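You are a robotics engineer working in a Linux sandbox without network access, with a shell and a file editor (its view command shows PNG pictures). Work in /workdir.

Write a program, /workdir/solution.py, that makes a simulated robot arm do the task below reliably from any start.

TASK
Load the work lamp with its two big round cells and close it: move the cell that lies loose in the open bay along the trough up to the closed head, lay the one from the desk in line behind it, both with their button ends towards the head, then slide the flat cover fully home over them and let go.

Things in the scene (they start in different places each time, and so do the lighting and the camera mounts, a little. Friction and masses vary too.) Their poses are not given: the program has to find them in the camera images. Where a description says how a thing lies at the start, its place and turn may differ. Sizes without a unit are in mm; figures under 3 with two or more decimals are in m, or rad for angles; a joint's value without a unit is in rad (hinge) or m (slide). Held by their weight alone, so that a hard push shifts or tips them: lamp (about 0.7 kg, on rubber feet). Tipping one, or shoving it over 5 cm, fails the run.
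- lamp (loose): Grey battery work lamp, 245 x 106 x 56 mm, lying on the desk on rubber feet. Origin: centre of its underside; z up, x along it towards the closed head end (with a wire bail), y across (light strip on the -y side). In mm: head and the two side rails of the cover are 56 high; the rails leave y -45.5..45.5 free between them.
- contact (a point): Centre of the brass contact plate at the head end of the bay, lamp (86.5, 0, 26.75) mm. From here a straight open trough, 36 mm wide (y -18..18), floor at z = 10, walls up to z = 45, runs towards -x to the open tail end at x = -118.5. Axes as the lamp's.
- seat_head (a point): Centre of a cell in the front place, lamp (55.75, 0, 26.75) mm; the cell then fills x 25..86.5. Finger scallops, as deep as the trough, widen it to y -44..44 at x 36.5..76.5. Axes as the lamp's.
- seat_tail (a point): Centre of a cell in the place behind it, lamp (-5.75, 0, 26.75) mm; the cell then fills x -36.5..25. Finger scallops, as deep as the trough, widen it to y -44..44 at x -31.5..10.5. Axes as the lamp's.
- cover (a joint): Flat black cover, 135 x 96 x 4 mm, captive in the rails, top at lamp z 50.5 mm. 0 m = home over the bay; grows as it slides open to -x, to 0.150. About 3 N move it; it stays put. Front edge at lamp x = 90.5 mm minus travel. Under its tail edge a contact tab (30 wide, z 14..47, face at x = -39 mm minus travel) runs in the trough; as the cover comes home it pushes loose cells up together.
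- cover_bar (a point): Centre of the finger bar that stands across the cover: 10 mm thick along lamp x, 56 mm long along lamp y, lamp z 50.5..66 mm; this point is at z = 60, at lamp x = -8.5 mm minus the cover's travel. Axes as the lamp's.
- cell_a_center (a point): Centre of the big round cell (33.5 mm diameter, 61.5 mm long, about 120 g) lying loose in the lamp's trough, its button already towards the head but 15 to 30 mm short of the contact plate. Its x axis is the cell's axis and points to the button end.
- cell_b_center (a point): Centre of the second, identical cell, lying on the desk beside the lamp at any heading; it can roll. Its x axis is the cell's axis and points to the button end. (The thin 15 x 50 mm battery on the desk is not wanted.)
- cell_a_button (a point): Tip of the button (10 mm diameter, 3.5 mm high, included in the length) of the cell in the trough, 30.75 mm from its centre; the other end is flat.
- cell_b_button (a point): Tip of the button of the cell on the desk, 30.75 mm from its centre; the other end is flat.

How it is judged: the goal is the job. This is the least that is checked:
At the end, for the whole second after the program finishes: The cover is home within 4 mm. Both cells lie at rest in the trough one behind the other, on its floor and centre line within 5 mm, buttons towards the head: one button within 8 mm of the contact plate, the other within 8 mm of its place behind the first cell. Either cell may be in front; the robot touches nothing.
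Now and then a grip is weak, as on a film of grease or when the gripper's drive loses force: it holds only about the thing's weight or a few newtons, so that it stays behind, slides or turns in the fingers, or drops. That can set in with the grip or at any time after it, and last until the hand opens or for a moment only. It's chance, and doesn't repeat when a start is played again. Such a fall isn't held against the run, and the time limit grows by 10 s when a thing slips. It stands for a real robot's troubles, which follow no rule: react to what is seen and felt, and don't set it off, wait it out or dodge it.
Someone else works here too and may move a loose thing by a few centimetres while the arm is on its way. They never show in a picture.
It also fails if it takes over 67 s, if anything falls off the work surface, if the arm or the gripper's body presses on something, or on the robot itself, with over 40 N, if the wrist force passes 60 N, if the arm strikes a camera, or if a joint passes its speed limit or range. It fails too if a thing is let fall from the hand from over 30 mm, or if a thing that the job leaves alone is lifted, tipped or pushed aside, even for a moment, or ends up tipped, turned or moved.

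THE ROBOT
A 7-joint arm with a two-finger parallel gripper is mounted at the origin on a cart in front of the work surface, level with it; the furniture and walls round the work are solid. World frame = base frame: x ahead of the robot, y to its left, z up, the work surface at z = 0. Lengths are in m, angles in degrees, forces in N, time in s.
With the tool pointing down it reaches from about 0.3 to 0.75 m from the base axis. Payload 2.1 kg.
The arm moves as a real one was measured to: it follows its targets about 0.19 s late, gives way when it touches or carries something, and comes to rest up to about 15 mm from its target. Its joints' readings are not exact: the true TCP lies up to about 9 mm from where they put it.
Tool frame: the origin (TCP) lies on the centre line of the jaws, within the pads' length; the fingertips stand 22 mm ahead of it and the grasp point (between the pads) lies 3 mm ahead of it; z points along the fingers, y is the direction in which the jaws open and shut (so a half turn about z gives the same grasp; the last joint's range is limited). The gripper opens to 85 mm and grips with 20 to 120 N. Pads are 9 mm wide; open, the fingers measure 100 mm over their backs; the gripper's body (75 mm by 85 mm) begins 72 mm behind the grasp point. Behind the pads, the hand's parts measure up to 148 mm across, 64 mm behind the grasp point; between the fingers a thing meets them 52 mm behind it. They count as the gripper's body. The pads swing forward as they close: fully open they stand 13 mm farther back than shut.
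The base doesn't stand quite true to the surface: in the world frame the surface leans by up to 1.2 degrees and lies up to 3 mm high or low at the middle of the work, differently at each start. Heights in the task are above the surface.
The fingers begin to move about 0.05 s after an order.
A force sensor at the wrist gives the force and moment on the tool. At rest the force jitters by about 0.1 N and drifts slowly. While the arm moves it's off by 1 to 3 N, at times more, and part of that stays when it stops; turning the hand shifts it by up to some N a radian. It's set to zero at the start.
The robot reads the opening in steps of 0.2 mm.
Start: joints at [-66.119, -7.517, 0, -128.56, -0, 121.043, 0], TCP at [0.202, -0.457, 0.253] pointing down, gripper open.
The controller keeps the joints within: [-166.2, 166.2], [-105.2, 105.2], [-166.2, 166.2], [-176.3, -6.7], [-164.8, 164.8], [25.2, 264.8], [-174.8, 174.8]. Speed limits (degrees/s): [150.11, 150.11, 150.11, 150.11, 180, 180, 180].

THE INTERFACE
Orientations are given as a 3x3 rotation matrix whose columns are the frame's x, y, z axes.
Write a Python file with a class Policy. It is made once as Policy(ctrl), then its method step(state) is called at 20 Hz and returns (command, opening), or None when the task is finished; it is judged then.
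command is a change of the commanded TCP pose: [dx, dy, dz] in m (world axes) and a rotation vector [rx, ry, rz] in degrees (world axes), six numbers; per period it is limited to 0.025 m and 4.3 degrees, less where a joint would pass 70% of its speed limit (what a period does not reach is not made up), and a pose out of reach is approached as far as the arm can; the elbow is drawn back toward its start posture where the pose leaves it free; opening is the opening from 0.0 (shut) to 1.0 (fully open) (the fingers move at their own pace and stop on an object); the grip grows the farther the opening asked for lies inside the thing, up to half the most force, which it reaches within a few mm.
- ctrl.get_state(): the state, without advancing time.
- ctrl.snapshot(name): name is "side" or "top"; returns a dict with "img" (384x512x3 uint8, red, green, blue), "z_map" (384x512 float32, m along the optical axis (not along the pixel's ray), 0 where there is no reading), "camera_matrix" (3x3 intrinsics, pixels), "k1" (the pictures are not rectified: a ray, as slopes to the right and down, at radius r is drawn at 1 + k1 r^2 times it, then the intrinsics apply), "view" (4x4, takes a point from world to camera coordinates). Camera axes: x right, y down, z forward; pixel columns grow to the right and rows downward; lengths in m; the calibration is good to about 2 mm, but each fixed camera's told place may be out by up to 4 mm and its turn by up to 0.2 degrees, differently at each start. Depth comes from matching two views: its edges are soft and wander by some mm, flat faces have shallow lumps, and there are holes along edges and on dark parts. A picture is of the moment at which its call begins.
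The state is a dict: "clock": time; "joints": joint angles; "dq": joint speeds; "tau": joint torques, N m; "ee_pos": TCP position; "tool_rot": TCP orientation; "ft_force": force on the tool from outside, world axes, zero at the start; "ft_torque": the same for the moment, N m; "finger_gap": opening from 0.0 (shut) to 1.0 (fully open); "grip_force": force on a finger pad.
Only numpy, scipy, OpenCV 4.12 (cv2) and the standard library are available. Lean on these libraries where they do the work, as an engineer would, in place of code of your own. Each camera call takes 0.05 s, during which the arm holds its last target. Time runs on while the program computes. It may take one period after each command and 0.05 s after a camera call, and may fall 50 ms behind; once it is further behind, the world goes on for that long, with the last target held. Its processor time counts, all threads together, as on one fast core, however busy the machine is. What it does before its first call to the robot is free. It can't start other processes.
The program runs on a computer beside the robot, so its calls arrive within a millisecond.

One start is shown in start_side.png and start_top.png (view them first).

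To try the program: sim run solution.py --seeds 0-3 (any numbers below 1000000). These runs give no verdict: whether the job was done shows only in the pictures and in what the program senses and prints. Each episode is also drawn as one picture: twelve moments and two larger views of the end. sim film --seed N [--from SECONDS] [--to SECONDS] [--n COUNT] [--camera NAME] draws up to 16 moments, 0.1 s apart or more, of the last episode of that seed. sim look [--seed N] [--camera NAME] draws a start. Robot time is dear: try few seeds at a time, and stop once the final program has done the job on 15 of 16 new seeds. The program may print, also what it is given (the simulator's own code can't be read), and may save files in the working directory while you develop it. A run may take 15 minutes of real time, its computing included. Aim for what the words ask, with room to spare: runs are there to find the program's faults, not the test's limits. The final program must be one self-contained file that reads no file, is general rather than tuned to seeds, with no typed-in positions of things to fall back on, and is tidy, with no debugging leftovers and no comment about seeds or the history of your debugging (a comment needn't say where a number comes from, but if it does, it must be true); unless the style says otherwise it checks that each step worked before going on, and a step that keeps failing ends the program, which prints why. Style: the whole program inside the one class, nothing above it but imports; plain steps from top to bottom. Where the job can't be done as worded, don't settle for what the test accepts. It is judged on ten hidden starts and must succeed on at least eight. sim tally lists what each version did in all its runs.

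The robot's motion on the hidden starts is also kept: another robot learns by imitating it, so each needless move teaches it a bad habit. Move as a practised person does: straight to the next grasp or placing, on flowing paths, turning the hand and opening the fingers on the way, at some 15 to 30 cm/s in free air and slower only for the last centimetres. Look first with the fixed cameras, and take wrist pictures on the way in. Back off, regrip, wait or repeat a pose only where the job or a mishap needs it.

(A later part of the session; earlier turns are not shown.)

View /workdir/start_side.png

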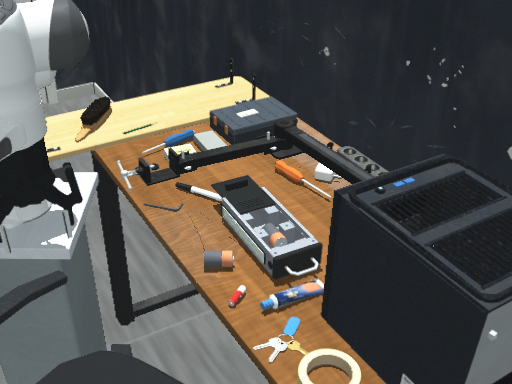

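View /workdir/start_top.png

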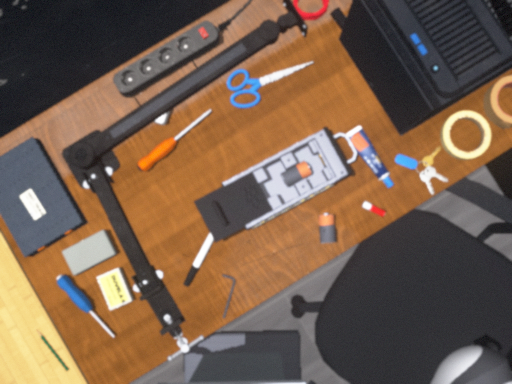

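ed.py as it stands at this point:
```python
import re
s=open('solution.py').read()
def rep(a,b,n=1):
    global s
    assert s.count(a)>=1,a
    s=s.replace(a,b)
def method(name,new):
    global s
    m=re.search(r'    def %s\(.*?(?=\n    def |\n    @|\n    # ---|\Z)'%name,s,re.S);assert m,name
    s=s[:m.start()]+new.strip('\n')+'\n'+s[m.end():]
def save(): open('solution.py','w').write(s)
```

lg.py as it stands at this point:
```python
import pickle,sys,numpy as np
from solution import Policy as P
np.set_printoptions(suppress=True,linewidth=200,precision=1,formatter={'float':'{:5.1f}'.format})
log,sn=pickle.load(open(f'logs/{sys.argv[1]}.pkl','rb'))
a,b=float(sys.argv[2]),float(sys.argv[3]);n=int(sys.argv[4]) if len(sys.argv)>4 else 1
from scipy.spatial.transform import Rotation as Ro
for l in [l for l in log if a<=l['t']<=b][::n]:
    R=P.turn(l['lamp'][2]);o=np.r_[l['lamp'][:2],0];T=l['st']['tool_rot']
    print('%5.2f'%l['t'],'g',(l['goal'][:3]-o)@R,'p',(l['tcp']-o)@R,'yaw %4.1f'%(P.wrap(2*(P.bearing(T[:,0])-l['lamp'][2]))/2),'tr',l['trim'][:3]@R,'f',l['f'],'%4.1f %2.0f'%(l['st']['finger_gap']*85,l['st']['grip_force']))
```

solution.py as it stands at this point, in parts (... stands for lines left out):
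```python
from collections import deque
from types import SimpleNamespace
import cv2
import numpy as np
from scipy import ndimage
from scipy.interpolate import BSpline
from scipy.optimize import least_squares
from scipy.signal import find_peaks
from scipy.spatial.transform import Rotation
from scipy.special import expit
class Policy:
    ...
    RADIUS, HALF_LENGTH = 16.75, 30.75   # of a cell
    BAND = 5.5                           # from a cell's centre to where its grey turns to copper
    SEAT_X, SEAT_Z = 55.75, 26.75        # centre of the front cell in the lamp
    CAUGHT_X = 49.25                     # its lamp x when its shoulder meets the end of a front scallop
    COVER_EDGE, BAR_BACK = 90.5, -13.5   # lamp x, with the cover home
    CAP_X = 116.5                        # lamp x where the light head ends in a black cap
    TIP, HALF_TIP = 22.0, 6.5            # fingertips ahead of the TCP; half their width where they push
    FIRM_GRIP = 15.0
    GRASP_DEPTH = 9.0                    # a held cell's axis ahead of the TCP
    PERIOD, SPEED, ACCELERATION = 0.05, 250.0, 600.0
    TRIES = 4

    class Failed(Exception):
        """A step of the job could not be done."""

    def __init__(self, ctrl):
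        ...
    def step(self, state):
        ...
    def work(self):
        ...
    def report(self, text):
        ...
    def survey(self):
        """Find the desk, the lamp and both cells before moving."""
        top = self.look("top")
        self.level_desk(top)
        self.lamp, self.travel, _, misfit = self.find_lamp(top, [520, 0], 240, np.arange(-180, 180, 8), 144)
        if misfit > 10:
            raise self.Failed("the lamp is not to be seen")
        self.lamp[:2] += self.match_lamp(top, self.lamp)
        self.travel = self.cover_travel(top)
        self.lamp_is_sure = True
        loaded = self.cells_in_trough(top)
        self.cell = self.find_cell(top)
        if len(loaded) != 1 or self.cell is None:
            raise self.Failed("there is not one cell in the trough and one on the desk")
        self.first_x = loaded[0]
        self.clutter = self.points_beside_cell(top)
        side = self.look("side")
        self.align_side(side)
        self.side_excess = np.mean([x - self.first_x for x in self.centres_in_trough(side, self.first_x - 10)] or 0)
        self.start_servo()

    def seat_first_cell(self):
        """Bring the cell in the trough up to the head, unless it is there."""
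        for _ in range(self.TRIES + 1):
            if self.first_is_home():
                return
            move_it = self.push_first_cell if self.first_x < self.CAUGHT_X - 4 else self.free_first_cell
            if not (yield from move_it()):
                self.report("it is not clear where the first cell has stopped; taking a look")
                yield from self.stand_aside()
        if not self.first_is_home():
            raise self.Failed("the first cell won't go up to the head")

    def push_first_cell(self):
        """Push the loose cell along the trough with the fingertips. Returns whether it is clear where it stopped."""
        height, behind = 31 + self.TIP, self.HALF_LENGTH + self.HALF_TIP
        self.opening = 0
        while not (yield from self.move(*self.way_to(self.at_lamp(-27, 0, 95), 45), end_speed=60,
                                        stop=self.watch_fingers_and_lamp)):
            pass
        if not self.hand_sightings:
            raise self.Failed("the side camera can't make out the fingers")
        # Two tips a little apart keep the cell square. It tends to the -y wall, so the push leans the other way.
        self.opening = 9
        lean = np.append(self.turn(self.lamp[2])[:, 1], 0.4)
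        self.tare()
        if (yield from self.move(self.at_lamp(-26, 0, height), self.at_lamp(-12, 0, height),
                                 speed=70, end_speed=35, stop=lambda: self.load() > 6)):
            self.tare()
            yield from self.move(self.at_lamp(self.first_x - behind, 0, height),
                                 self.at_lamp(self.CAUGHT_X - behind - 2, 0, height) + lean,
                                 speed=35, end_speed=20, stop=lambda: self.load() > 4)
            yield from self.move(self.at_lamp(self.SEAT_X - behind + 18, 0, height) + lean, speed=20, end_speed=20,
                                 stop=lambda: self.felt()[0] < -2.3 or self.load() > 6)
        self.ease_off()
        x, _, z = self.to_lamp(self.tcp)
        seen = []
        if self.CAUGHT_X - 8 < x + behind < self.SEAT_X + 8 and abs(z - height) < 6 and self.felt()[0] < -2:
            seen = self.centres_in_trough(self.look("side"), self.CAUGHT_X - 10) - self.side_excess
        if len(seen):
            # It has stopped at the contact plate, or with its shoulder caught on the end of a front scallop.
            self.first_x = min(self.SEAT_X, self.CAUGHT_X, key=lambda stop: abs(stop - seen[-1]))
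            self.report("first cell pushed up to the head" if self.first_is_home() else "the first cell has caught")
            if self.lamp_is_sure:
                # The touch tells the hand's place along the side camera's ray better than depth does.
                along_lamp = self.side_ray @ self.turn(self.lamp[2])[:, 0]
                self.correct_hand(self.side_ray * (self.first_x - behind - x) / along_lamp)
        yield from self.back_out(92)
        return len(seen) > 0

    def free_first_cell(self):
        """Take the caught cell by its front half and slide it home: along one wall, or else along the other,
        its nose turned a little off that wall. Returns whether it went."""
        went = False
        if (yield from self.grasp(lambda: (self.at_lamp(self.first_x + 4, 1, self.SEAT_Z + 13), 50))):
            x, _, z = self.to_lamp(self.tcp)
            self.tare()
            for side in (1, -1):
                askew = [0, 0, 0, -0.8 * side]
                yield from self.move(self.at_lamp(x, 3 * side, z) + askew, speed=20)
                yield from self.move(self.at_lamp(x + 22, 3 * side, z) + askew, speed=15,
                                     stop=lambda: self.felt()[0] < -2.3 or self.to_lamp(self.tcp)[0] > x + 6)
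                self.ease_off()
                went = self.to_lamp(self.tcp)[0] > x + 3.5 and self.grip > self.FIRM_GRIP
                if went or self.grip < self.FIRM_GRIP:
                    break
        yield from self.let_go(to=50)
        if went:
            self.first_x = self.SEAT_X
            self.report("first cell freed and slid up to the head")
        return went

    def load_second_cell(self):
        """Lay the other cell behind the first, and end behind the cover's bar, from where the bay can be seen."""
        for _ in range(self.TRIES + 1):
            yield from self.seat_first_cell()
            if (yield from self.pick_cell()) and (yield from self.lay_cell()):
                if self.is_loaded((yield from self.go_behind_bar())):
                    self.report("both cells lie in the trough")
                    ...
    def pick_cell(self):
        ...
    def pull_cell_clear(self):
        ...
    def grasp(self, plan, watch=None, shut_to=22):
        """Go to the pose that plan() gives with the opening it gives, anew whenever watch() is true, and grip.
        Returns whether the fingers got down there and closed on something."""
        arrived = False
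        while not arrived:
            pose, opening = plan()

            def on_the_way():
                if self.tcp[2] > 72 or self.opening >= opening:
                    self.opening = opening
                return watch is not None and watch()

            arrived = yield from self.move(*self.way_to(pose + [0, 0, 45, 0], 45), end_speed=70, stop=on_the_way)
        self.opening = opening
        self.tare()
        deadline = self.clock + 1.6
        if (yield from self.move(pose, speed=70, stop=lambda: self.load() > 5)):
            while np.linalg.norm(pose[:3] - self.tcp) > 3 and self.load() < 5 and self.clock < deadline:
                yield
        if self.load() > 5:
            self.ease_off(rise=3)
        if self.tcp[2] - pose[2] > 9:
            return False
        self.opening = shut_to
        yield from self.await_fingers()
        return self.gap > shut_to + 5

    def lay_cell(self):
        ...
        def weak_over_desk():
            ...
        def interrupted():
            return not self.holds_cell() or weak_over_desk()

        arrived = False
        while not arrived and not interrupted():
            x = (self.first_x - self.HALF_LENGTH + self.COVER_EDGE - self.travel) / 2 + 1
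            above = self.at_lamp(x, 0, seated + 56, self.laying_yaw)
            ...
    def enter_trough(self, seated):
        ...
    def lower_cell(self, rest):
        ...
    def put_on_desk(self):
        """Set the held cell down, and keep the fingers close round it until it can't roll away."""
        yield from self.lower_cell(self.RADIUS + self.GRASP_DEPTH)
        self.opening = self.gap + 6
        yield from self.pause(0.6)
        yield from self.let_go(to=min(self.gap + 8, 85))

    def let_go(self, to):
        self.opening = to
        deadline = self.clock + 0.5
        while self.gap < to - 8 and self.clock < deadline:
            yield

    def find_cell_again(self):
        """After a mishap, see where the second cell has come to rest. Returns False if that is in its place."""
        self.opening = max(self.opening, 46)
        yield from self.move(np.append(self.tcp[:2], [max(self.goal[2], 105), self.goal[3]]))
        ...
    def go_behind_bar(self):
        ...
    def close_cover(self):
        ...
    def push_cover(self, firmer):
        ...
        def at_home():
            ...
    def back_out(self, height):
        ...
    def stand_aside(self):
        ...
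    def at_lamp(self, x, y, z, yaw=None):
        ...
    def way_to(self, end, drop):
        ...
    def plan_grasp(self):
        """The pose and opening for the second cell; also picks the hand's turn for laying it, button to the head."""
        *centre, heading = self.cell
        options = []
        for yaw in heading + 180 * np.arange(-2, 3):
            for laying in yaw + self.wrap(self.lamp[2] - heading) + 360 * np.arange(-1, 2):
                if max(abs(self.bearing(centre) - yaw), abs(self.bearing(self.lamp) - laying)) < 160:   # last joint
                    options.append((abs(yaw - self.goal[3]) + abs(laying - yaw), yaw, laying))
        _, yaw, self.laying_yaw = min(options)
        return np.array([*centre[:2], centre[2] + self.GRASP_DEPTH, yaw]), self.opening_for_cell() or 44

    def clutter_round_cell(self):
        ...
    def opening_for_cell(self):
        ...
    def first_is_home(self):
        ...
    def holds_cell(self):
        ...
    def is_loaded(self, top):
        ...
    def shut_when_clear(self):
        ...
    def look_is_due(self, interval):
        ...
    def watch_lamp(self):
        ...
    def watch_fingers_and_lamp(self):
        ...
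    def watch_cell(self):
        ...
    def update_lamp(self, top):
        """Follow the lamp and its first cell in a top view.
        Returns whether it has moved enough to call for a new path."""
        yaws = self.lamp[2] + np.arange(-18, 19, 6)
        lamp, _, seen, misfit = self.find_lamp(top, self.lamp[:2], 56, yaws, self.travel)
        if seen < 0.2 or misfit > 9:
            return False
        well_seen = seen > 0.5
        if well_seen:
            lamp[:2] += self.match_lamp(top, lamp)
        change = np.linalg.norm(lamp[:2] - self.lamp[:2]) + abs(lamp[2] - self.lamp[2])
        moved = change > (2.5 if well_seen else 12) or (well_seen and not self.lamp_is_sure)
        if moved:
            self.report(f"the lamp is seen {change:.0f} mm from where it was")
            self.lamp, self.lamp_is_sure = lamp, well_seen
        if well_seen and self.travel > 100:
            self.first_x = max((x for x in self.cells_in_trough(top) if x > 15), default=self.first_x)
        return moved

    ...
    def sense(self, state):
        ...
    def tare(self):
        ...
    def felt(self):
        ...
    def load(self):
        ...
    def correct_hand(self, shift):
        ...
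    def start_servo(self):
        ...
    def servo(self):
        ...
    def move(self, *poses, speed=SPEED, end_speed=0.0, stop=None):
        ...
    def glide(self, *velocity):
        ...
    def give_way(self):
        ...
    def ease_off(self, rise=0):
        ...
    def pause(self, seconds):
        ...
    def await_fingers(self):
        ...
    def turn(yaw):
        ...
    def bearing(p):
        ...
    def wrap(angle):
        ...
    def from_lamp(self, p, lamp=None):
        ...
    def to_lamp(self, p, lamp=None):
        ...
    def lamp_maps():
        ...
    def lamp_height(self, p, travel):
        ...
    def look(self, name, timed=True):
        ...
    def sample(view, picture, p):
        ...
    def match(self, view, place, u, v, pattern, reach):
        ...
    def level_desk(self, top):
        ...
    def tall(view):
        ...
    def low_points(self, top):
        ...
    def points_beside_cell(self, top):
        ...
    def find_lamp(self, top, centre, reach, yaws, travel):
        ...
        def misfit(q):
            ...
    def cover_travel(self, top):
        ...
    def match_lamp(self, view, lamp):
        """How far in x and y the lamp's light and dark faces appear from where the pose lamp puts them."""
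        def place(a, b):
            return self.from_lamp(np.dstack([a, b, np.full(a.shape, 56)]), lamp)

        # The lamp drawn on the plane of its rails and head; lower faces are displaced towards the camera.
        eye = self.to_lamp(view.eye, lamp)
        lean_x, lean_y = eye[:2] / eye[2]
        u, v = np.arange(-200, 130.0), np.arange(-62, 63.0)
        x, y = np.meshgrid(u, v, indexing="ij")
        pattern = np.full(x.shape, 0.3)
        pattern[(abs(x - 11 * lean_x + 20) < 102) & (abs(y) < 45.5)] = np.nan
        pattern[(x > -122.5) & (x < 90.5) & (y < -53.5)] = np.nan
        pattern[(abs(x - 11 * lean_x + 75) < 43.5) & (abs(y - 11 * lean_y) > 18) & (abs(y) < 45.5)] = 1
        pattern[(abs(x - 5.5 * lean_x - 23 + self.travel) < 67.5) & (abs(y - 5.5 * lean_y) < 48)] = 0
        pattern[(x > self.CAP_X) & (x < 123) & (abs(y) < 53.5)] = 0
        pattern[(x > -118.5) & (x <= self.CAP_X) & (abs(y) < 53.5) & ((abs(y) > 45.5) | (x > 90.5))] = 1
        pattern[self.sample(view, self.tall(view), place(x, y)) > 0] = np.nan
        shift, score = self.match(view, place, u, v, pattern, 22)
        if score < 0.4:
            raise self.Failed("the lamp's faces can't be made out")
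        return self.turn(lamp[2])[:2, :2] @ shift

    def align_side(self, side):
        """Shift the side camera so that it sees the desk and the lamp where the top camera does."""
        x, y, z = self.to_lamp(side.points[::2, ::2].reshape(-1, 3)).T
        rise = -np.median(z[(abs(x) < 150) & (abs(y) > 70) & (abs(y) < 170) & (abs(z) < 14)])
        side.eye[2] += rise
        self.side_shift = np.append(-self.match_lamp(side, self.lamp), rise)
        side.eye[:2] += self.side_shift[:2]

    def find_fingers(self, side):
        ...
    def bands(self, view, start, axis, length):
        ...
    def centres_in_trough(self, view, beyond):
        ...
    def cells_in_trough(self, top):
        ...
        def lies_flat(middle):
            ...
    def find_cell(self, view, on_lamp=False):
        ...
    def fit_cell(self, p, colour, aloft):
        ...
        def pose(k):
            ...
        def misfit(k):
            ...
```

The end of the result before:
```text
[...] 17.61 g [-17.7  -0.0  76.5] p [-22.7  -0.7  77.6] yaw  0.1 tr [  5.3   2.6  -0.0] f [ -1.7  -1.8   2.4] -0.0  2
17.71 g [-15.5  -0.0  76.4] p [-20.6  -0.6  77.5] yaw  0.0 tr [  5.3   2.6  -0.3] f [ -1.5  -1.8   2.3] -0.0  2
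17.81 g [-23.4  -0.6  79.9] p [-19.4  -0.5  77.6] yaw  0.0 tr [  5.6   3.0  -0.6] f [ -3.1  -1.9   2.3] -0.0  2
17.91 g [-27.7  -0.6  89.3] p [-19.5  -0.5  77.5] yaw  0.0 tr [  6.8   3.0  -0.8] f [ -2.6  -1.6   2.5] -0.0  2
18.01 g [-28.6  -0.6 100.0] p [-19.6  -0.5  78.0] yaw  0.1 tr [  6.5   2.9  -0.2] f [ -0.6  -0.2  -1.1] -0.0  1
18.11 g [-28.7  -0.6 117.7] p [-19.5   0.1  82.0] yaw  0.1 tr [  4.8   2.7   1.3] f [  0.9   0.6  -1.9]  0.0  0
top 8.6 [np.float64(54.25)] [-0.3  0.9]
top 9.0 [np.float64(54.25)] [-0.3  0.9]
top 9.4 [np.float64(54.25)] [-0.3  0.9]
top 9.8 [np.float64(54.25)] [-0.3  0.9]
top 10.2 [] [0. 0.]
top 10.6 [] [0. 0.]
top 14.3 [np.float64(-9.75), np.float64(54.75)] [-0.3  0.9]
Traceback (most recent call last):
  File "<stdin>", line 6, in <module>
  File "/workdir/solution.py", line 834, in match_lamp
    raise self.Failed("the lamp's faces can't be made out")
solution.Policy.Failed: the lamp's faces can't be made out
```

```bash
cd /workdir && python - <<'E'
from ed import *
method("free_first_cell",'''
    def free_first_cell(self):
        """Take the caught cell by its front half and slide it home: along one wall, or else along the other,
        its nose turned a little off that wall. Returns whether it went."""
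        went = False
        if (yield from self.grasp(lambda: (self.at_lamp(self.first_x + 4, 1, self.SEAT_Z + 13), 50))):
            x, _, z = self.to_lamp(self.tcp)
            self.tare()
            for side in (1, -1):
                askew = [0, 0, 0, -0.8 * side]
                yield from self.move(self.at_lamp(x - 1, 4 * side, z) + askew, speed=40)
                yield from self.pause(1.2, lambda: side * self.to_lamp(self.tcp)[1] > 2.2 or side * self.felt()[1] < -1)
                yield from self.move(self.at_lamp(x, 2.5 * side, z) + askew, self.at_lamp(x + 22, 2.5 * side, z) + askew,
                                     speed=15, stop=lambda: self.felt()[0] < -2 or self.to_lamp(self.tcp)[0] > x + 5)
                self.ease_off()
                went = self.to_lamp(self.tcp)[0] > x + 3.5 and self.grip > self.FIRM_GRIP
                if went or self.grip < self.FIRM_GRIP:
                    break
        yield from self.let_go(to=50)
        if went:
            self.first_x = self.SEAT_X
            self.report("first cell freed and slid up to the head")
        return went
''')
method("pause",'''
    def pause(self, seconds, done=lambda: False):
        """Hold the goal for some seconds, or until done() is true."""
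        until = self.clock + seconds - 0.01
        while self.clock < until and not done():
            yield
''')
method("let_go",'''
    def let_go(self, to):
        self.opening = to
        yield from self.pause(0.5, lambda: self.gap > to - 8)
''')
rep("""        deadline = self.clock + 1.6
        if (yield from self.move(pose, speed=70, stop=lambda: self.load() > 5)):
            while np.linalg.norm(pose[:3] - self.tcp) > 3 and self.load() < 5 and self.clock < deadline:
                yield
""","""        if (yield from self.move(pose, speed=70, stop=lambda: self.load() > 5)):
            yield from self.pause(0.8, lambda: self.load() > 5 or (abs(pose[:3] - self.tcp) < [4, 4, 2.5]).all())
""")
rep("    FIRM_GRIP = 15.0\n","    FIRM_GRIP = 45.0                     # a sound grip on a cell reads 60 N\n")
# match_lamp no longer fatal
rep("""        if score < 0.4:
            raise self.Failed("the lamp's faces can't be made out")
        return self.turn(lamp[2])[:2, :2] @ shift
""","""        return self.turn(lamp[2])[:2, :2] @ shift if score > 0.4 else None
""")
rep('''appear from where the pose lamp puts them."""''','''appear from where the pose lamp puts them.
        None if they can't be made out."""''')
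rep("""        if misfit > 10:
            raise self.Failed("the lamp is not to be seen")
        self.lamp[:2] += self.match_lamp(top, self.lamp)
""","""        shift = self.match_lamp(top, self.lamp)
        if misfit > 10 or shift is None:
            raise self.Failed("the top camera can't make out the lamp")
        self.lamp[:2] += shift
""")
rep("""        well_seen = seen > 0.5
        if well_seen:
            lamp[:2] += self.match_lamp(top, lamp)
""","""        shift = self.match_lamp(top, lamp) if seen > 0.5 else None
        well_seen = shift is not None
        if well_seen:
            lamp[:2] += shift
""")
rep("""        self.side_shift = np.append(-self.match_lamp(side, self.lamp), rise)
        side.eye[:2] += self.side_shift[:2]
""","""        shift = self.match_lamp(side, self.lamp)
        if shift is None:
            raise self.Failed("the side camera can't make out the lamp")
        side.eye[:2] -= shift
        self.side_shift = np.append(-shift, rise)
""")
save()
E
cat solution.py devtail.py > dev.py; sim run dev.py --seeds 8,10 | grep -v fingers
```

```text
seed 8: ran (24.48 s, 0.38 s of it while the program computed)
  peaks (forces smoothed over 0.04 s; joint_speed as a share of its limit): {'wrist_N': 5.56, 'joint_speed': 0.44}
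  printed:
      4.8 s  the first cell has caught
      8.4 s  first cell freed and slid up to the head
     15.8 s  second cell set down in the trough
     17.6 s  both cells lie in the trough
     21.2 s  cover pushed (+0.2 mm from where it should stop)
     23.1 s  the cover is seen -0.5 mm open
     23.1 s  both cells are in and the cover is home
    log 40 lamp [585.1 -31.5 -58. ] travel 148 A 54.8 cell [ 460. -117.   17. -159.] hs [-2.4  7.4 -0.8]
seed 10: ran (23.15 s, 0.4 s of it while the program computed)
  peaks (forces smoothed over 0.04 s; joint_speed as a share of its limit): {'wrist_N': 6.21, 'joint_speed': 0.34}
  printed:
      4.5 s  the first cell has caught
      8.1 s  first cell freed and slid up to the head
     14.4 s  second cell set down in the trough
     16.2 s  both cells lie in the trough
     19.9 s  cover pushed (-0.5 mm from where it should stop)
     21.7 s  the cover is seen 0.0 mm open
     21.7 s  both cells are in and the cover is home
    log 39 lamp [ 558.3 -120.3  -73.8] travel 144 A 54.0 cell [ 444. -214.   17.  -47.] hs [ 1.3  9.1 -7.9]
seed 8 drawn, picture: /workdir/pics/film_56_8.png
seed 10 drawn, picture: /workdir/pics/film_56_10.png
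2 run
```

```bash
cd /workdir && python - <<'E'
from ed import *
rep("[:, 1], 0.4)","[:, 1] * 1.8, 0.4)")
save()
E
cat > exp.py <<'E'
_B2=Policy
class Policy(_B2):
    t0=None
    def step(s,st):
        r=super().step(st)
        if r is None: return r
        x,y,z=s.to_lamp(s.tcp)
        if s.t0 is None and s.opening==22 and s.grip>30 and hasattr(s,'laying_yaw') and (COND):
            s.t0=s.clock; print('DROP',round(s.clock,1),s.to_lamp(s.tcp).round())
        if s.t0 is not None and s.clock<s.t0+0.2: return r[0],38/85
        return r
E
run(){ cat solution.py devtail.py > dev$1.py; sed "s/COND/$3/" exp.py >> dev$1.py; sim run dev$1.py --seeds $2 | grep -v fingers; }
run A 16 "z>50"; run B 17 "y>-95 and z>60"; run C 18 "y>-42 and z>60"; run D 19 "abs(y)<6 and 60<z<100"
```

```text
seed 16: ran (24.46 s, 0.36 s of it while the program computed)
  peaks (forces smoothed over 0.04 s; joint_speed as a share of its limit): {'wrist_N': 5.67, 'joint_speed': 0.43}
  printed:
      5.3 s  first cell pushed up to the head
    DROP 8.9 [  42. -148.   58.]
     15.7 s  second cell set down in the trough
     17.5 s  both cells lie in the trough
     21.2 s  cover pushed (+0.6 mm from where it should stop)
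     23.0 s  the cover is seen -0.4 mm open
     23.0 s  both cells are in and the cover is home
    log 41 lamp [628.  -43.7 -69. ] travel 146 A 54.8 cell [ 520. -136.   17.  177.] hs [-3.1  3.  -2.3]
seed 16 drawn, picture: /workdir/pics/film_57_16.png
1 run
seed 17: ran (24.82 s, 0.38 s of it while the program computed)
  peaks (forces smoothed over 0.04 s; joint_speed as a share of its limit): {'wrist_N': 6.35, 'joint_speed': 0.42}
  printed:
      5.3 s  first cell pushed up to the head
    DROP 9.8 [-40. -94. 111.]
     16.3 s  second cell set down in the trough
     18.0 s  both cells lie in the trough
     21.5 s  cover pushed (+0.2 mm from where it should stop)
     23.4 s  the cover is seen -1.0 mm open
     23.4 s  both cells are in and the cover is home
    log 42 lamp [644.4 -85.3 -68.8] travel 140 A 56.0 cell [ 542.  -77.   17. -153.] hs [-5.6  8.8  1.3]
seed 17 drawn, picture: /workdir/pics/film_58_17.png
1 run
seed 18: ran (33.82 s, 0.28 s of it while the program computed)
  peaks (forces smoothed over 0.04 s; joint_speed as a share of its limit): {'wrist_N': 10.28, 'joint_speed': 0.44}
  printed:
      5.4 s  first cell pushed up to the head
    DROP 11.4 [-22. -41. 110.]
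    Stopped at 32.5 s: the second cell could not be laid in the trough
    log 43 lamp [608.4 -69.7 -75.7] travel 149 A 54.8 cell [ 593.  -61.   27. -154.] hs [-1.  10.5 -3.6]
seed 18 drawn, picture: /workdir/pics/film_59_18.png
1 run
seed 19: ran (24.26 s, 0.36 s of it while the program computed)
  peaks (forces smoothed over 0.04 s; joint_speed as a share of its limit): {'wrist_N': 13.28, 'joint_speed': 0.35}
  printed:
      5.3 s  first cell pushed up to the head
    DROP 9.6 [-14.  -5.  98.]
     16.1 s  the cell has fallen into its place
     20.9 s  cover pushed (-0.1 mm from where it should stop)
     22.8 s  the cover is seen -0.5 mm open
     22.8 s  both cells are in and the cover is home
    log 44 lamp [647.7 -78.8 -76.3] travel 142 A 54.8 cell [ 593. -306.   17.   21.] hs [-1.4 10.9 -6.1]
seed 19 drawn, picture: /workdir/pics/film_60_19.png
1 run
```

View /workdir/pics/film_59_18.png

```bash
cd /workdir && python lg.py 43 11.2 22 4; python lg.py 41 8.7 12.5 3; python lg.py 44 9.5 12.5 2
```

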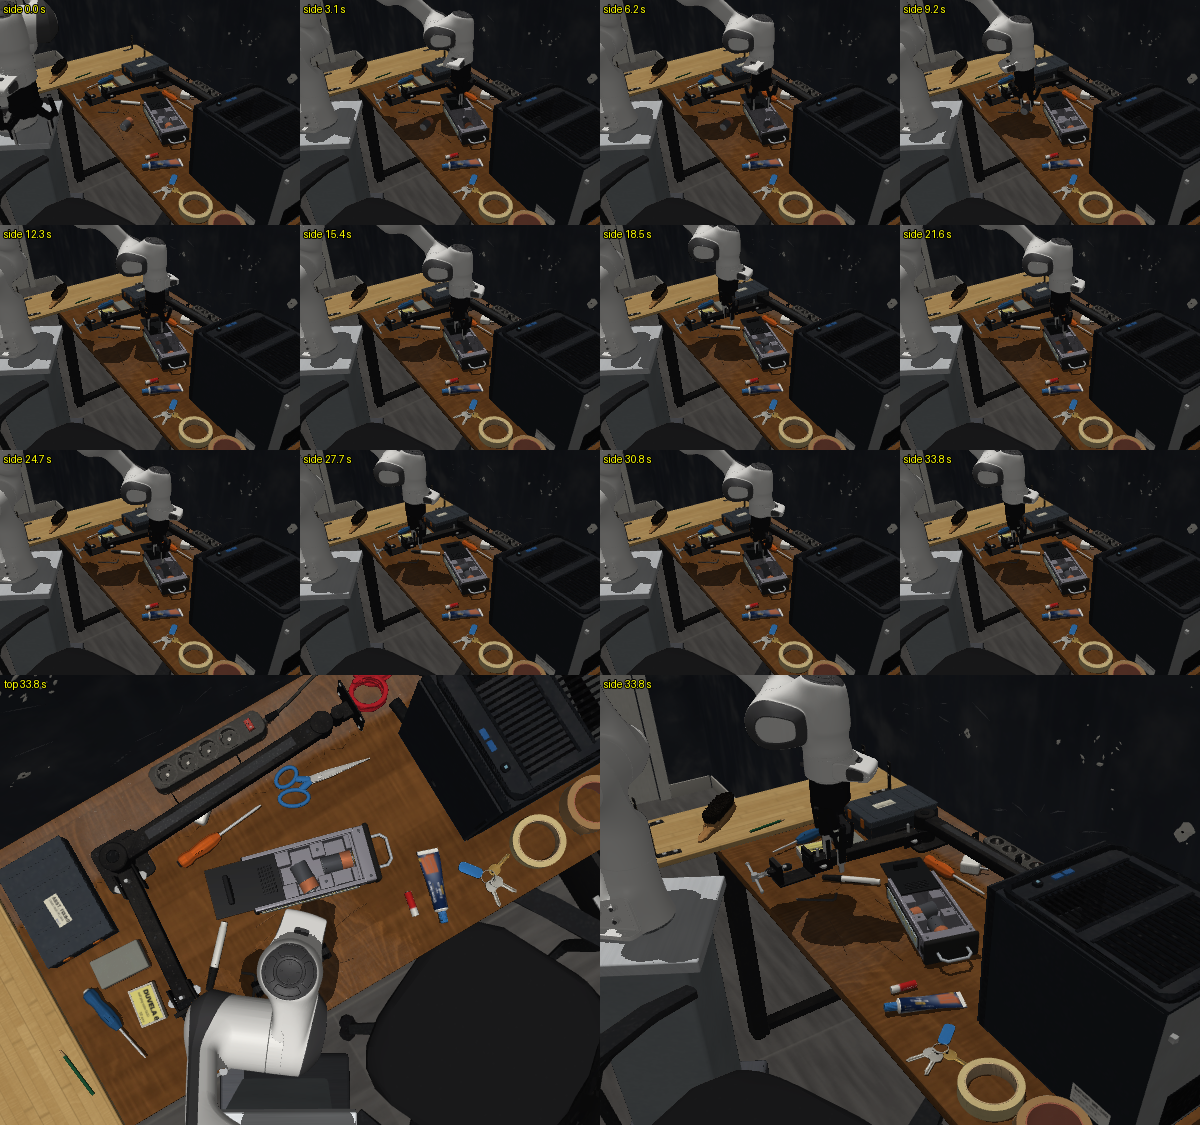

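```text
11.22 g [-21.0 -37.2 109.6] p [-23.0 -48.5 110.5] yaw -73.4 tr [  4.9   1.6   3.1] f [  2.0  -0.3  -0.8] 30.0 61
11.47 g [-19.3 -25.3 107.8] p [-21.4 -35.9 109.5] yaw -58.5 tr [  5.0   1.6   3.1] f [  1.8   0.3   0.5] 30.0 61
11.68 g [-20.9 -33.2 107.8] p [-19.4 -27.0 109.5] yaw -42.1 tr [  5.0   1.3   2.7] f [  1.9   1.8   1.4] 44.0  0
11.97 g [-20.9 -33.2 107.8] p [-19.0 -29.8 108.4] yaw -36.6 tr [  3.6  -0.4   2.2] f [  2.4   0.9   0.2] 46.0  0
12.22 g [-20.9 -33.2 107.8] p [-19.7 -31.8 107.7] yaw -35.6 tr [  2.8  -1.5   2.3] f [  2.4   0.7   0.1] 46.0  0
12.47 g [-20.9 -33.2 107.8] p [-20.0 -33.2 107.2] yaw -35.6 tr [  2.2  -1.5   2.7] f [  2.3   0.7   0.2] 46.0  0
12.68 g [-22.0 -35.8 122.5] p [-20.0 -34.5 106.7] yaw -35.6 tr [  1.6  -0.8   3.4] f [  2.2   0.8  -0.4] 46.0  0
12.88 g [-32.4 -60.5 144.2] p [-20.4 -38.3 116.5] yaw -35.6 tr [  1.1   0.6   4.9] f [  3.9   1.8  -1.0] 46.0  0
13.07 g [-51.6 -105.7 150.0] p [-25.8 -53.3 140.9] yaw -35.8 tr [ -0.4  -0.1   4.7] f [  3.0   2.4   0.8] 46.0  0
13.28 g [-69.1 -147.2 150.0] p [-46.2 -96.6 150.4] yaw -36.4 tr [ -1.2  -0.9   4.4] f [  2.8   1.4   1.2] 46.0  0
13.47 g [-77.8 -167.6 150.0] p [-67.3 -144.8 150.6] yaw -36.9 tr [ -1.2  -0.1   4.5] f [  1.6   0.1   0.6] 46.0  0
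13.68 g [-78.8 -170.1 150.0] p [-77.4 -170.5 152.4] yaw -37.2 tr [ -1.3   2.0   3.5] f [  2.1  -0.1   0.5] 46.0  0
13.97 g [-78.8 -170.1 150.0] p [-79.2 -173.6 153.3] yaw -37.3 tr [ -1.6   3.9   1.0] f [  2.2   0.9   0.1] 46.0  0
14.22 g [-74.0 -158.5 148.1] p [-79.4 -172.9 152.5] yaw -37.6 tr [ -1.3   5.9  -0.7] f [  2.5   0.3  -0.4] 49.7  0
14.43 g [-62.6 -131.1 143.0] p [-75.4 -162.5 150.9] yaw -39.0 tr [ -1.3   6.3  -1.8] f [  2.4  -1.4   0.6] 49.9  0
14.62 g [-48.0 -96.1 134.9] p [-66.5 -134.2 147.9] yaw -45.1 tr [ -1.0   6.0  -2.7] f [  0.4  -1.0   0.5] 49.9  0
14.82 g [-33.6 -61.6 124.0] p [-52.7 -95.4 140.4] yaw -53.8 tr [ -0.4   4.7  -3.8] f [  2.4   0.6   0.7] 49.9  0
15.03 g [-19.9 -28.8 107.0] p [-38.0 -59.7 126.0] yaw -63.0 tr [  0.3   3.1  -4.1] f [  3.1  -0.2  -1.3] 49.9  0
15.22 g [-13.2 -12.8  85.0] p [-24.2 -28.1 106.8] yaw -71.7 tr [  0.9   1.7  -3.6] f [  3.2   0.6   0.9] 49.9  0
15.43 g [-13.0 -12.2  72.9] p [-16.9 -14.1  81.2] yaw -76.8 tr [  2.3   1.4  -1.1] f [ -1.0  -0.6   0.1] 49.9  0
15.62 g [-13.0 -12.2  58.9] p [-14.8 -12.8  66.3] yaw -78.4 tr [  3.9   2.7   3.3] f [ -1.0  -0.5  -0.5] 49.9  0
15.82 g [-13.4 -11.5  69.2] p [-13.3 -11.2  61.4] yaw -78.9 tr [  4.0   1.9   2.5] f [ -2.6  -5.8   9.8] 49.9  4
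16.02 g [-13.4 -11.5  93.7] p [-12.6  -9.5  65.5] yaw -78.7 tr [  4.0   0.9  -0.9] f [ -0.7  -1.2  -0.1] 49.9  0
16.23 g [-13.4 -11.5 104.6] p [-11.3  -6.0  84.5] yaw -78.5 tr [  3.0  -1.4   1.2] f [ -1.1  -0.6  -0.0] 49.9  0
16.48 g [-13.4 -11.5 105.0] p [-11.9  -7.6 105.7] yaw -78.4 tr [  2.0  -4.0   0.9] f [ -0.9  -0.5   0.7] 49.9  0
16.77 g [-13.4 -11.5 105.0] p [-13.9 -13.1 103.0] yaw -78.3 tr [  2.4  -2.9   2.4] f [ -0.7  -0.8  -0.1] 49.9  0
17.02 g [-13.4 -11.5 105.0] p [-14.2 -13.5 102.9] yaw -78.2 tr [  2.8  -1.8   3.7] f [ -0.9  -0.8   0.6] 49.9  0
17.27 g [-13.4 -11.5 105.0] p [-14.4 -14.0 103.2] yaw -78.2 tr [  3.5  -0.1   4.8] f [ -0.7  -0.5   0.5] 49.9  0
17.52 g [-13.4 -11.5 106.5] p [-14.5 -14.4 104.1] yaw -78.1 tr [  4.3   1.7   5.4] f [ -1.0  -0.6   0.7] 49.9  0
17.73 g [-15.8 -17.4 126.2] p [-14.3 -13.8 106.2] yaw -78.1 tr [  4.8   2.9   5.4] f [ -0.9  -0.8  -0.4] 49.9  0
17.93 g [-29.3 -50.1 145.9] p [-15.1 -15.6 122.2] yaw -78.1 tr [  4.7   2.7   5.4] f [ -0.9   0.2  -1.1] 49.9  0
18.12 g [-48.3 -96.0 150.0] p [-23.0 -35.9 144.7] yaw -78.1 tr [  3.8   0.5   4.7] f [ -1.1   1.0   3.0] 49.9  0
18.32 g [-66.4 -140.1 150.0] p [-42.9 -85.4 151.1] yaw -78.1 tr [  3.1  -0.6   4.4] f [ -0.2  -0.8   0.6] 49.9  0
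18.52 g [-76.8 -165.2 150.0] p [-63.1 -135.0 150.6] yaw -78.2 tr [  2.9  -0.5   4.4] f [ -1.1  -0.9   0.2] 49.9  0
18.73 g [-78.8 -170.1 150.0] p [-75.8 -165.5 151.8] yaw -78.2 tr [  2.7   0.5   3.8] f [ -0.3  -1.7   0.0] 49.9  0
18.93 g [-78.8 -170.1 150.0] p [-79.3 -173.2 153.7] yaw -78.2 tr [  2.5   1.7   1.4] f [ -1.0  -0.9   0.3] 49.9  0
19.27 g [-74.8 -160.5 148.5] p [-79.3 -172.7 151.9] yaw -78.1 tr [  2.7   3.5  -0.0] f [ -0.9  -0.4   0.3] 49.9  0
19.48 g [-62.2 -130.5 143.0] p [-76.4 -164.3 151.6] yaw -78.1 tr [  2.8   3.9  -1.3] f [ -1.1  -1.2   0.5] 49.9  0
19.68 g [-43.4 -86.0 132.4] p [-65.4 -134.8 149.8] yaw -78.1 tr [  2.9   3.6  -2.8] f [ -0.4  -3.3   0.7] 49.9  0
19.88 g [-25.2 -42.6 115.8] p [-47.6 -87.8 141.5] yaw -78.1 tr [  3.1   2.6  -4.5] f [ -1.4  -2.5   1.5] 49.9  0
20.07 g [-13.7 -15.5  91.6] p [-29.5 -43.7 120.4] yaw -78.2 tr [  3.6   1.3  -5.3] f [ -0.6  -0.1   0.9] 49.9  0
20.27 g [-12.7 -12.9  77.2] p [-17.6 -18.3  89.0] yaw -78.4 tr [  4.5   1.1  -3.8] f [ -0.6  -0.3  -0.8] 49.9  0
20.48 g [-12.7 -12.9  63.2] p [-14.3 -13.6  66.6] yaw -78.3 tr [  6.0   2.4   2.5] f [ -0.6  -0.9  -1.0] 49.9  0
20.68 g [-13.3 -12.0  69.6] p [-13.3 -11.9  62.2] yaw -77.9 tr [  6.3   1.7   3.5] f [ -3.0  -5.1   5.9] 49.9  3
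20.88 g [-13.3 -12.0  94.0] p [-12.5 -10.4  65.7] yaw -77.5 tr [  6.3   0.8   1.2] f [ -0.7  -1.3  -1.1] 49.9  0
21.07 g [-13.3 -12.0 104.6] p [-11.3  -6.9  85.9] yaw -77.3 tr [  5.3  -1.4   2.9] f [ -0.8  -1.4  -1.5] 49.9  0
21.32 g [-13.3 -12.0 105.0] p [-11.8  -7.7 107.9] yaw -77.2 tr [  4.3  -4.3   1.2] f [ -0.8  -0.8   0.7] 49.9  0
21.62 g [-13.3 -12.0 105.0] p [-13.9 -13.7 104.1] yaw -77.1 tr [  4.7  -3.2   2.1] f [ -0.2  -1.0  -0.8] 49.9  0
21.88 g [-13.3 -12.0 105.0] p [-14.0 -14.0 103.9] yaw -77.1 tr [  5.1  -2.1   2.7] f [ -0.4  -0.6  -0.3] 49.9  0
 8.72 g [ 38.6 -150.7  76.1] p [ 41.3 -148.2  32.9] yaw 67.9 tr [ -2.0  -2.0   5.4] f [ -0.1   0.3  -3.4] 30.0 61
 8.93 g [ 38.4 -150.1  93.2] p [ 42.7 -148.4  67.6] yaw 67.6 tr [ -3.1  -2.5   6.0] f [  1.0   0.2  -1.0] 30.0 61
 9.07 g [ 41.4 -148.7 102.8] p [ 42.0 -148.9  92.5] yaw 67.5 tr [ -4.4  -3.1   4.0] f [ -0.6   0.9   0.6] 38.1  0
 9.22 g [ 42.6 -148.6 105.0] p [ 40.2 -149.6 105.5] yaw 67.6 tr [ -4.5  -2.7   0.7] f [ -0.6  -0.1   0.4] 46.0  0
 9.43 g [ 42.6 -148.6 105.0] p [ 40.4 -151.6 107.5] yaw 67.2 tr [ -3.4  -1.0   0.3] f [ -0.3   0.2  -0.1] 46.0  0
 9.62 g [ 45.9 -138.3 103.6] p [ 40.2 -153.3 106.5] yaw 67.0 tr [ -2.1   1.4  -0.2] f [ -0.2  -0.0  -0.0] 51.9  0
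 9.82 g [ 47.3 -133.8  77.1] p [ 43.3 -144.8 105.0] yaw 67.0 tr [ -1.3   2.9  -0.9] f [  0.3   0.4   1.0] 62.0  0
 9.97 g [ 47.3 -133.7  67.3] p [ 45.6 -137.8  91.2] yaw 66.7 tr [ -1.1   3.6  -1.3] f [ -0.3   0.4   0.0] 62.0  0
10.12 g [ 47.3 -133.7  56.8] p [ 45.9 -135.6  70.6] yaw 66.4 tr [ -0.8   4.4  -0.1] f [ -0.1   0.1  -1.7] 62.0  0
10.28 g [ 47.3 -133.7  46.3] p [ 46.5 -134.4  56.5] yaw 66.2 tr [ -0.4   4.8   2.2] f [  0.3  -0.1  -1.2] 62.0  0
10.43 g [ 47.3 -133.7  35.8] p [ 47.3 -133.0  48.3] yaw 66.0 tr [ -0.5   4.3   3.1] f [ -0.4  -0.5  -1.2] 62.0  0
10.57 g [ 47.3 -133.7  26.8] p [ 47.9 -132.1  41.2] yaw 65.8 tr [ -0.8   3.6   2.5] f [  0.1  -0.0   0.0] 62.0  0
10.72 g [ 47.3 -133.7  25.8] p [ 48.1 -131.7  32.7] yaw 65.7 tr [ -1.1   2.8   1.7] f [  0.0   0.1  -0.8] 62.0  0
10.88 g [ 47.3 -133.7  25.8] p [ 48.0 -132.1  26.8] yaw 65.6 tr [ -1.3   2.2   1.5] f [ -0.2  -0.3  -0.6] 62.0  0
11.03 g [ 47.3 -133.7  25.8] p [ 48.5 -132.0  25.9] yaw 65.6 tr [ -1.8   1.5   1.3] f [ -0.0  -0.4  -1.0] 41.3  0
11.18 g [ 47.3 -133.7  25.8] p [ 49.2 -131.2  26.8] yaw 65.5 tr [ -2.7   0.4   0.6] f [ -0.4  -0.4  -2.4] 29.7 61
11.38 g [ 47.3 -133.7  36.2] p [ 49.1 -131.2  26.5] yaw 65.5 tr [ -3.5  -0.8   0.4] f [ -0.4  -0.7   0.6] 29.7 61
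11.53 g [ 47.3 -133.7  58.7] p [ 49.0 -131.3  27.2] yaw 65.5 tr [ -4.1  -1.7   1.1] f [  0.3   0.4  -3.4] 29.7 61
11.72 g [ 47.3 -133.7  87.6] p [ 48.8 -131.9  45.2] yaw 65.5 tr [ -4.5  -2.3   3.6] f [  0.4   0.0  -4.0] 29.7 61
11.88 g [ 46.5 -132.0  97.2] p [ 49.1 -132.2  74.2] yaw 65.4 tr [ -5.0  -2.7   4.6] f [  0.3   0.7  -1.4] 29.7 61
12.03 g [ 43.3 -124.9 103.7] p [ 47.9 -133.1  95.7] yaw 65.4 tr [ -5.3  -2.7   2.9] f [ -0.5  -0.4  -1.5] 29.7 61
12.22 g [ 36.1 -109.4 109.1] p [ 42.4 -130.7 104.4] yaw 69.4 tr [ -4.2  -1.5   2.1] f [ -0.0  -0.8  -1.1] 29.7 61
12.38 g [ 30.7 -97.7 111.0] p [ 35.1 -123.5 106.1] yaw 77.2 tr [ -3.1  -0.2   2.7] f [ -0.4  -1.7  -2.0] 29.7 61
 9.54 g [-12.1  -0.0  89.7] p [-12.4  -9.6 102.5] yaw -4.1 tr [  2.1   1.3   1.6] f [  0.4   0.4   0.1] 30.0 61
 9.64 g [-12.1  -0.0  86.2] p [-15.7  -2.5  93.5] yaw -2.4 tr [  2.4   1.7   2.5] f [  0.0   0.6  -0.8] 30.0 61
 9.74 g [-12.1  -0.0  84.2] p [-16.1  -0.1  85.9] yaw -1.5 tr [  2.7   2.2   4.4] f [  0.2  -0.6   0.8] 37.9  0
 9.84 g [-12.1  -0.0  82.2] p [-15.0   1.5  82.6] yaw -0.9 tr [  3.0   1.9   5.5] f [  0.5  -0.8   1.0] 38.1  0
 9.94 g [-13.9   3.3  84.1] p [-13.9   3.3  82.6] yaw -0.5 tr [  3.5   0.6   5.2] f [  0.8  -0.6   0.6] 24.6  0
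10.04 g [-13.9   3.3  91.6] p [-12.9   4.1  83.4] yaw -0.2 tr [  3.8  -0.9   4.3] f [  0.7  -1.0   0.7] 28.0  0
10.14 g [-13.9   3.3 101.2] p [-12.7   4.5  84.6] yaw  0.0 tr [  3.8  -1.6   3.7] f [  0.7  -1.3   0.9] 42.8  0
10.24 g [-13.9   3.3 104.4] p [-12.9   4.2  88.0] yaw  0.1 tr [  3.6  -1.8   4.4] f [  0.4  -1.6   0.3] 46.0  0
10.39 g [-13.9   3.3 105.0] p [-12.8   3.2  98.2] yaw  0.2 tr [  3.2  -1.5   5.5] f [  0.9  -1.2   0.9] 46.0  0
10.49 g [-13.9   3.3 105.0] p [-12.7   3.0 103.4] yaw  0.2 tr [  2.8  -1.4   5.6] f [  0.7  -1.4   1.3] 46.0  0
10.64 g [-13.9   3.3 105.0] p [-13.1   2.8 105.7] yaw  0.3 tr [  2.6  -1.3   5.2] f [  0.3  -0.8   1.0] 46.0  0
10.79 g [ -8.5   0.6 105.2] p [-13.5   2.4 105.5] yaw  0.3 tr [  2.5  -0.9   5.2] f [  0.3  -0.8   0.6] 46.0  0
10.89 g [  0.8  -4.0 105.5] p [-13.4   2.1 105.4] yaw  0.3 tr [  2.3  -0.5   5.2] f [ -0.1  -0.7   0.9] 51.9  0
10.99 g [ 15.6 -11.3 105.9] p [-11.0   1.0 105.3] yaw  0.4 tr [  2.0  -0.2   5.1] f [  0.0  -0.8   0.9] 66.9  0
11.09 g [ 35.6 -21.2 106.3] p [ -3.5  -2.0 105.2] yaw  0.7 tr [  1.7  -0.3   5.2] f [ -0.3  -1.1   1.4] 79.7  0
11.19 g [ 57.9 -32.2 106.4] p [  9.2  -7.3 105.6] yaw  1.1 tr [  1.5  -0.4   5.2] f [ -1.1   0.1   1.7] 79.9  0
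11.29 g [ 80.2 -43.2 106.1] p [ 28.1 -15.8 106.3] yaw  1.7 tr [  1.3  -0.7   5.2] f [ -0.6   0.7   1.5] 79.9  0
11.39 g [102.4 -54.2 105.3] p [ 51.9 -27.3 107.0] yaw  2.4 tr [  1.0  -0.8   5.1] f [ -0.0  -0.4   1.2] 79.9  0
11.49 g [124.7 -65.2 103.7] p [ 77.1 -40.7 107.4] yaw  3.1 tr [  0.5  -0.7   5.0] f [  1.2  -1.1   0.9] 79.9  0
11.59 g [146.9 -76.2 101.2] p [100.8 -54.7 107.7] yaw  3.8 tr [ -0.0  -0.4   4.7] f [ -0.2  -0.9   1.9] 79.9  0
11.69 g [168.8 -87.0  97.1] p [121.9 -68.4 108.0] yaw  4.6 tr [ -0.4   0.2   4.3] f [ -0.0  -1.2   0.2] 79.9  0
11.79 g [188.8 -96.9  90.6] p [141.6 -80.6 107.1] yaw  5.3 tr [ -0.4   1.0   3.6] f [  0.5  -0.3   1.1] 79.9  0
11.89 g [202.2 -103.5  82.0] p [162.2 -89.8 104.0] yaw  6.1 tr [ -0.3   1.7   2.8] f [  0.4  -1.1   0.6] 79.9  0
11.99 g [207.8 -106.3  72.2] p [182.3 -97.8  97.1] yaw  6.8 tr [ -0.2   2.0   2.2] f [  1.0  -1.9   1.6] 79.9  0
12.09 g [208.2 -106.5  65.3] p [197.9 -105.7  86.5] yaw  7.3 tr [  0.2   2.2   1.9] f [ -0.4  -0.1   0.5] 79.9  0
12.19 g [208.2 -106.5  58.3] p [206.5 -111.7  74.6] yaw  7.5 tr [  0.9   3.0   2.2] f [  1.1  -0.3  -1.6] 79.9  0
12.29 g [208.2 -106.5  51.3] p [209.3 -113.2  64.7] yaw  7.7 tr [  1.7   4.1   3.1] f [  0.2  -0.2  -0.7] 79.9  0
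12.39 g [208.2 -106.5  44.3] p [209.4 -111.6  57.2] yaw  7.9 tr [  1.9   4.8   3.9] f [ -0.4   0.1  -0.2] 79.9  0
12.49 g [208.2 -106.5  37.3] p [209.4 -109.5  51.4] yaw  7.9 tr [  1.5   5.3   4.0] f [ -0.0   0.9   0.1] 79.9  0
```

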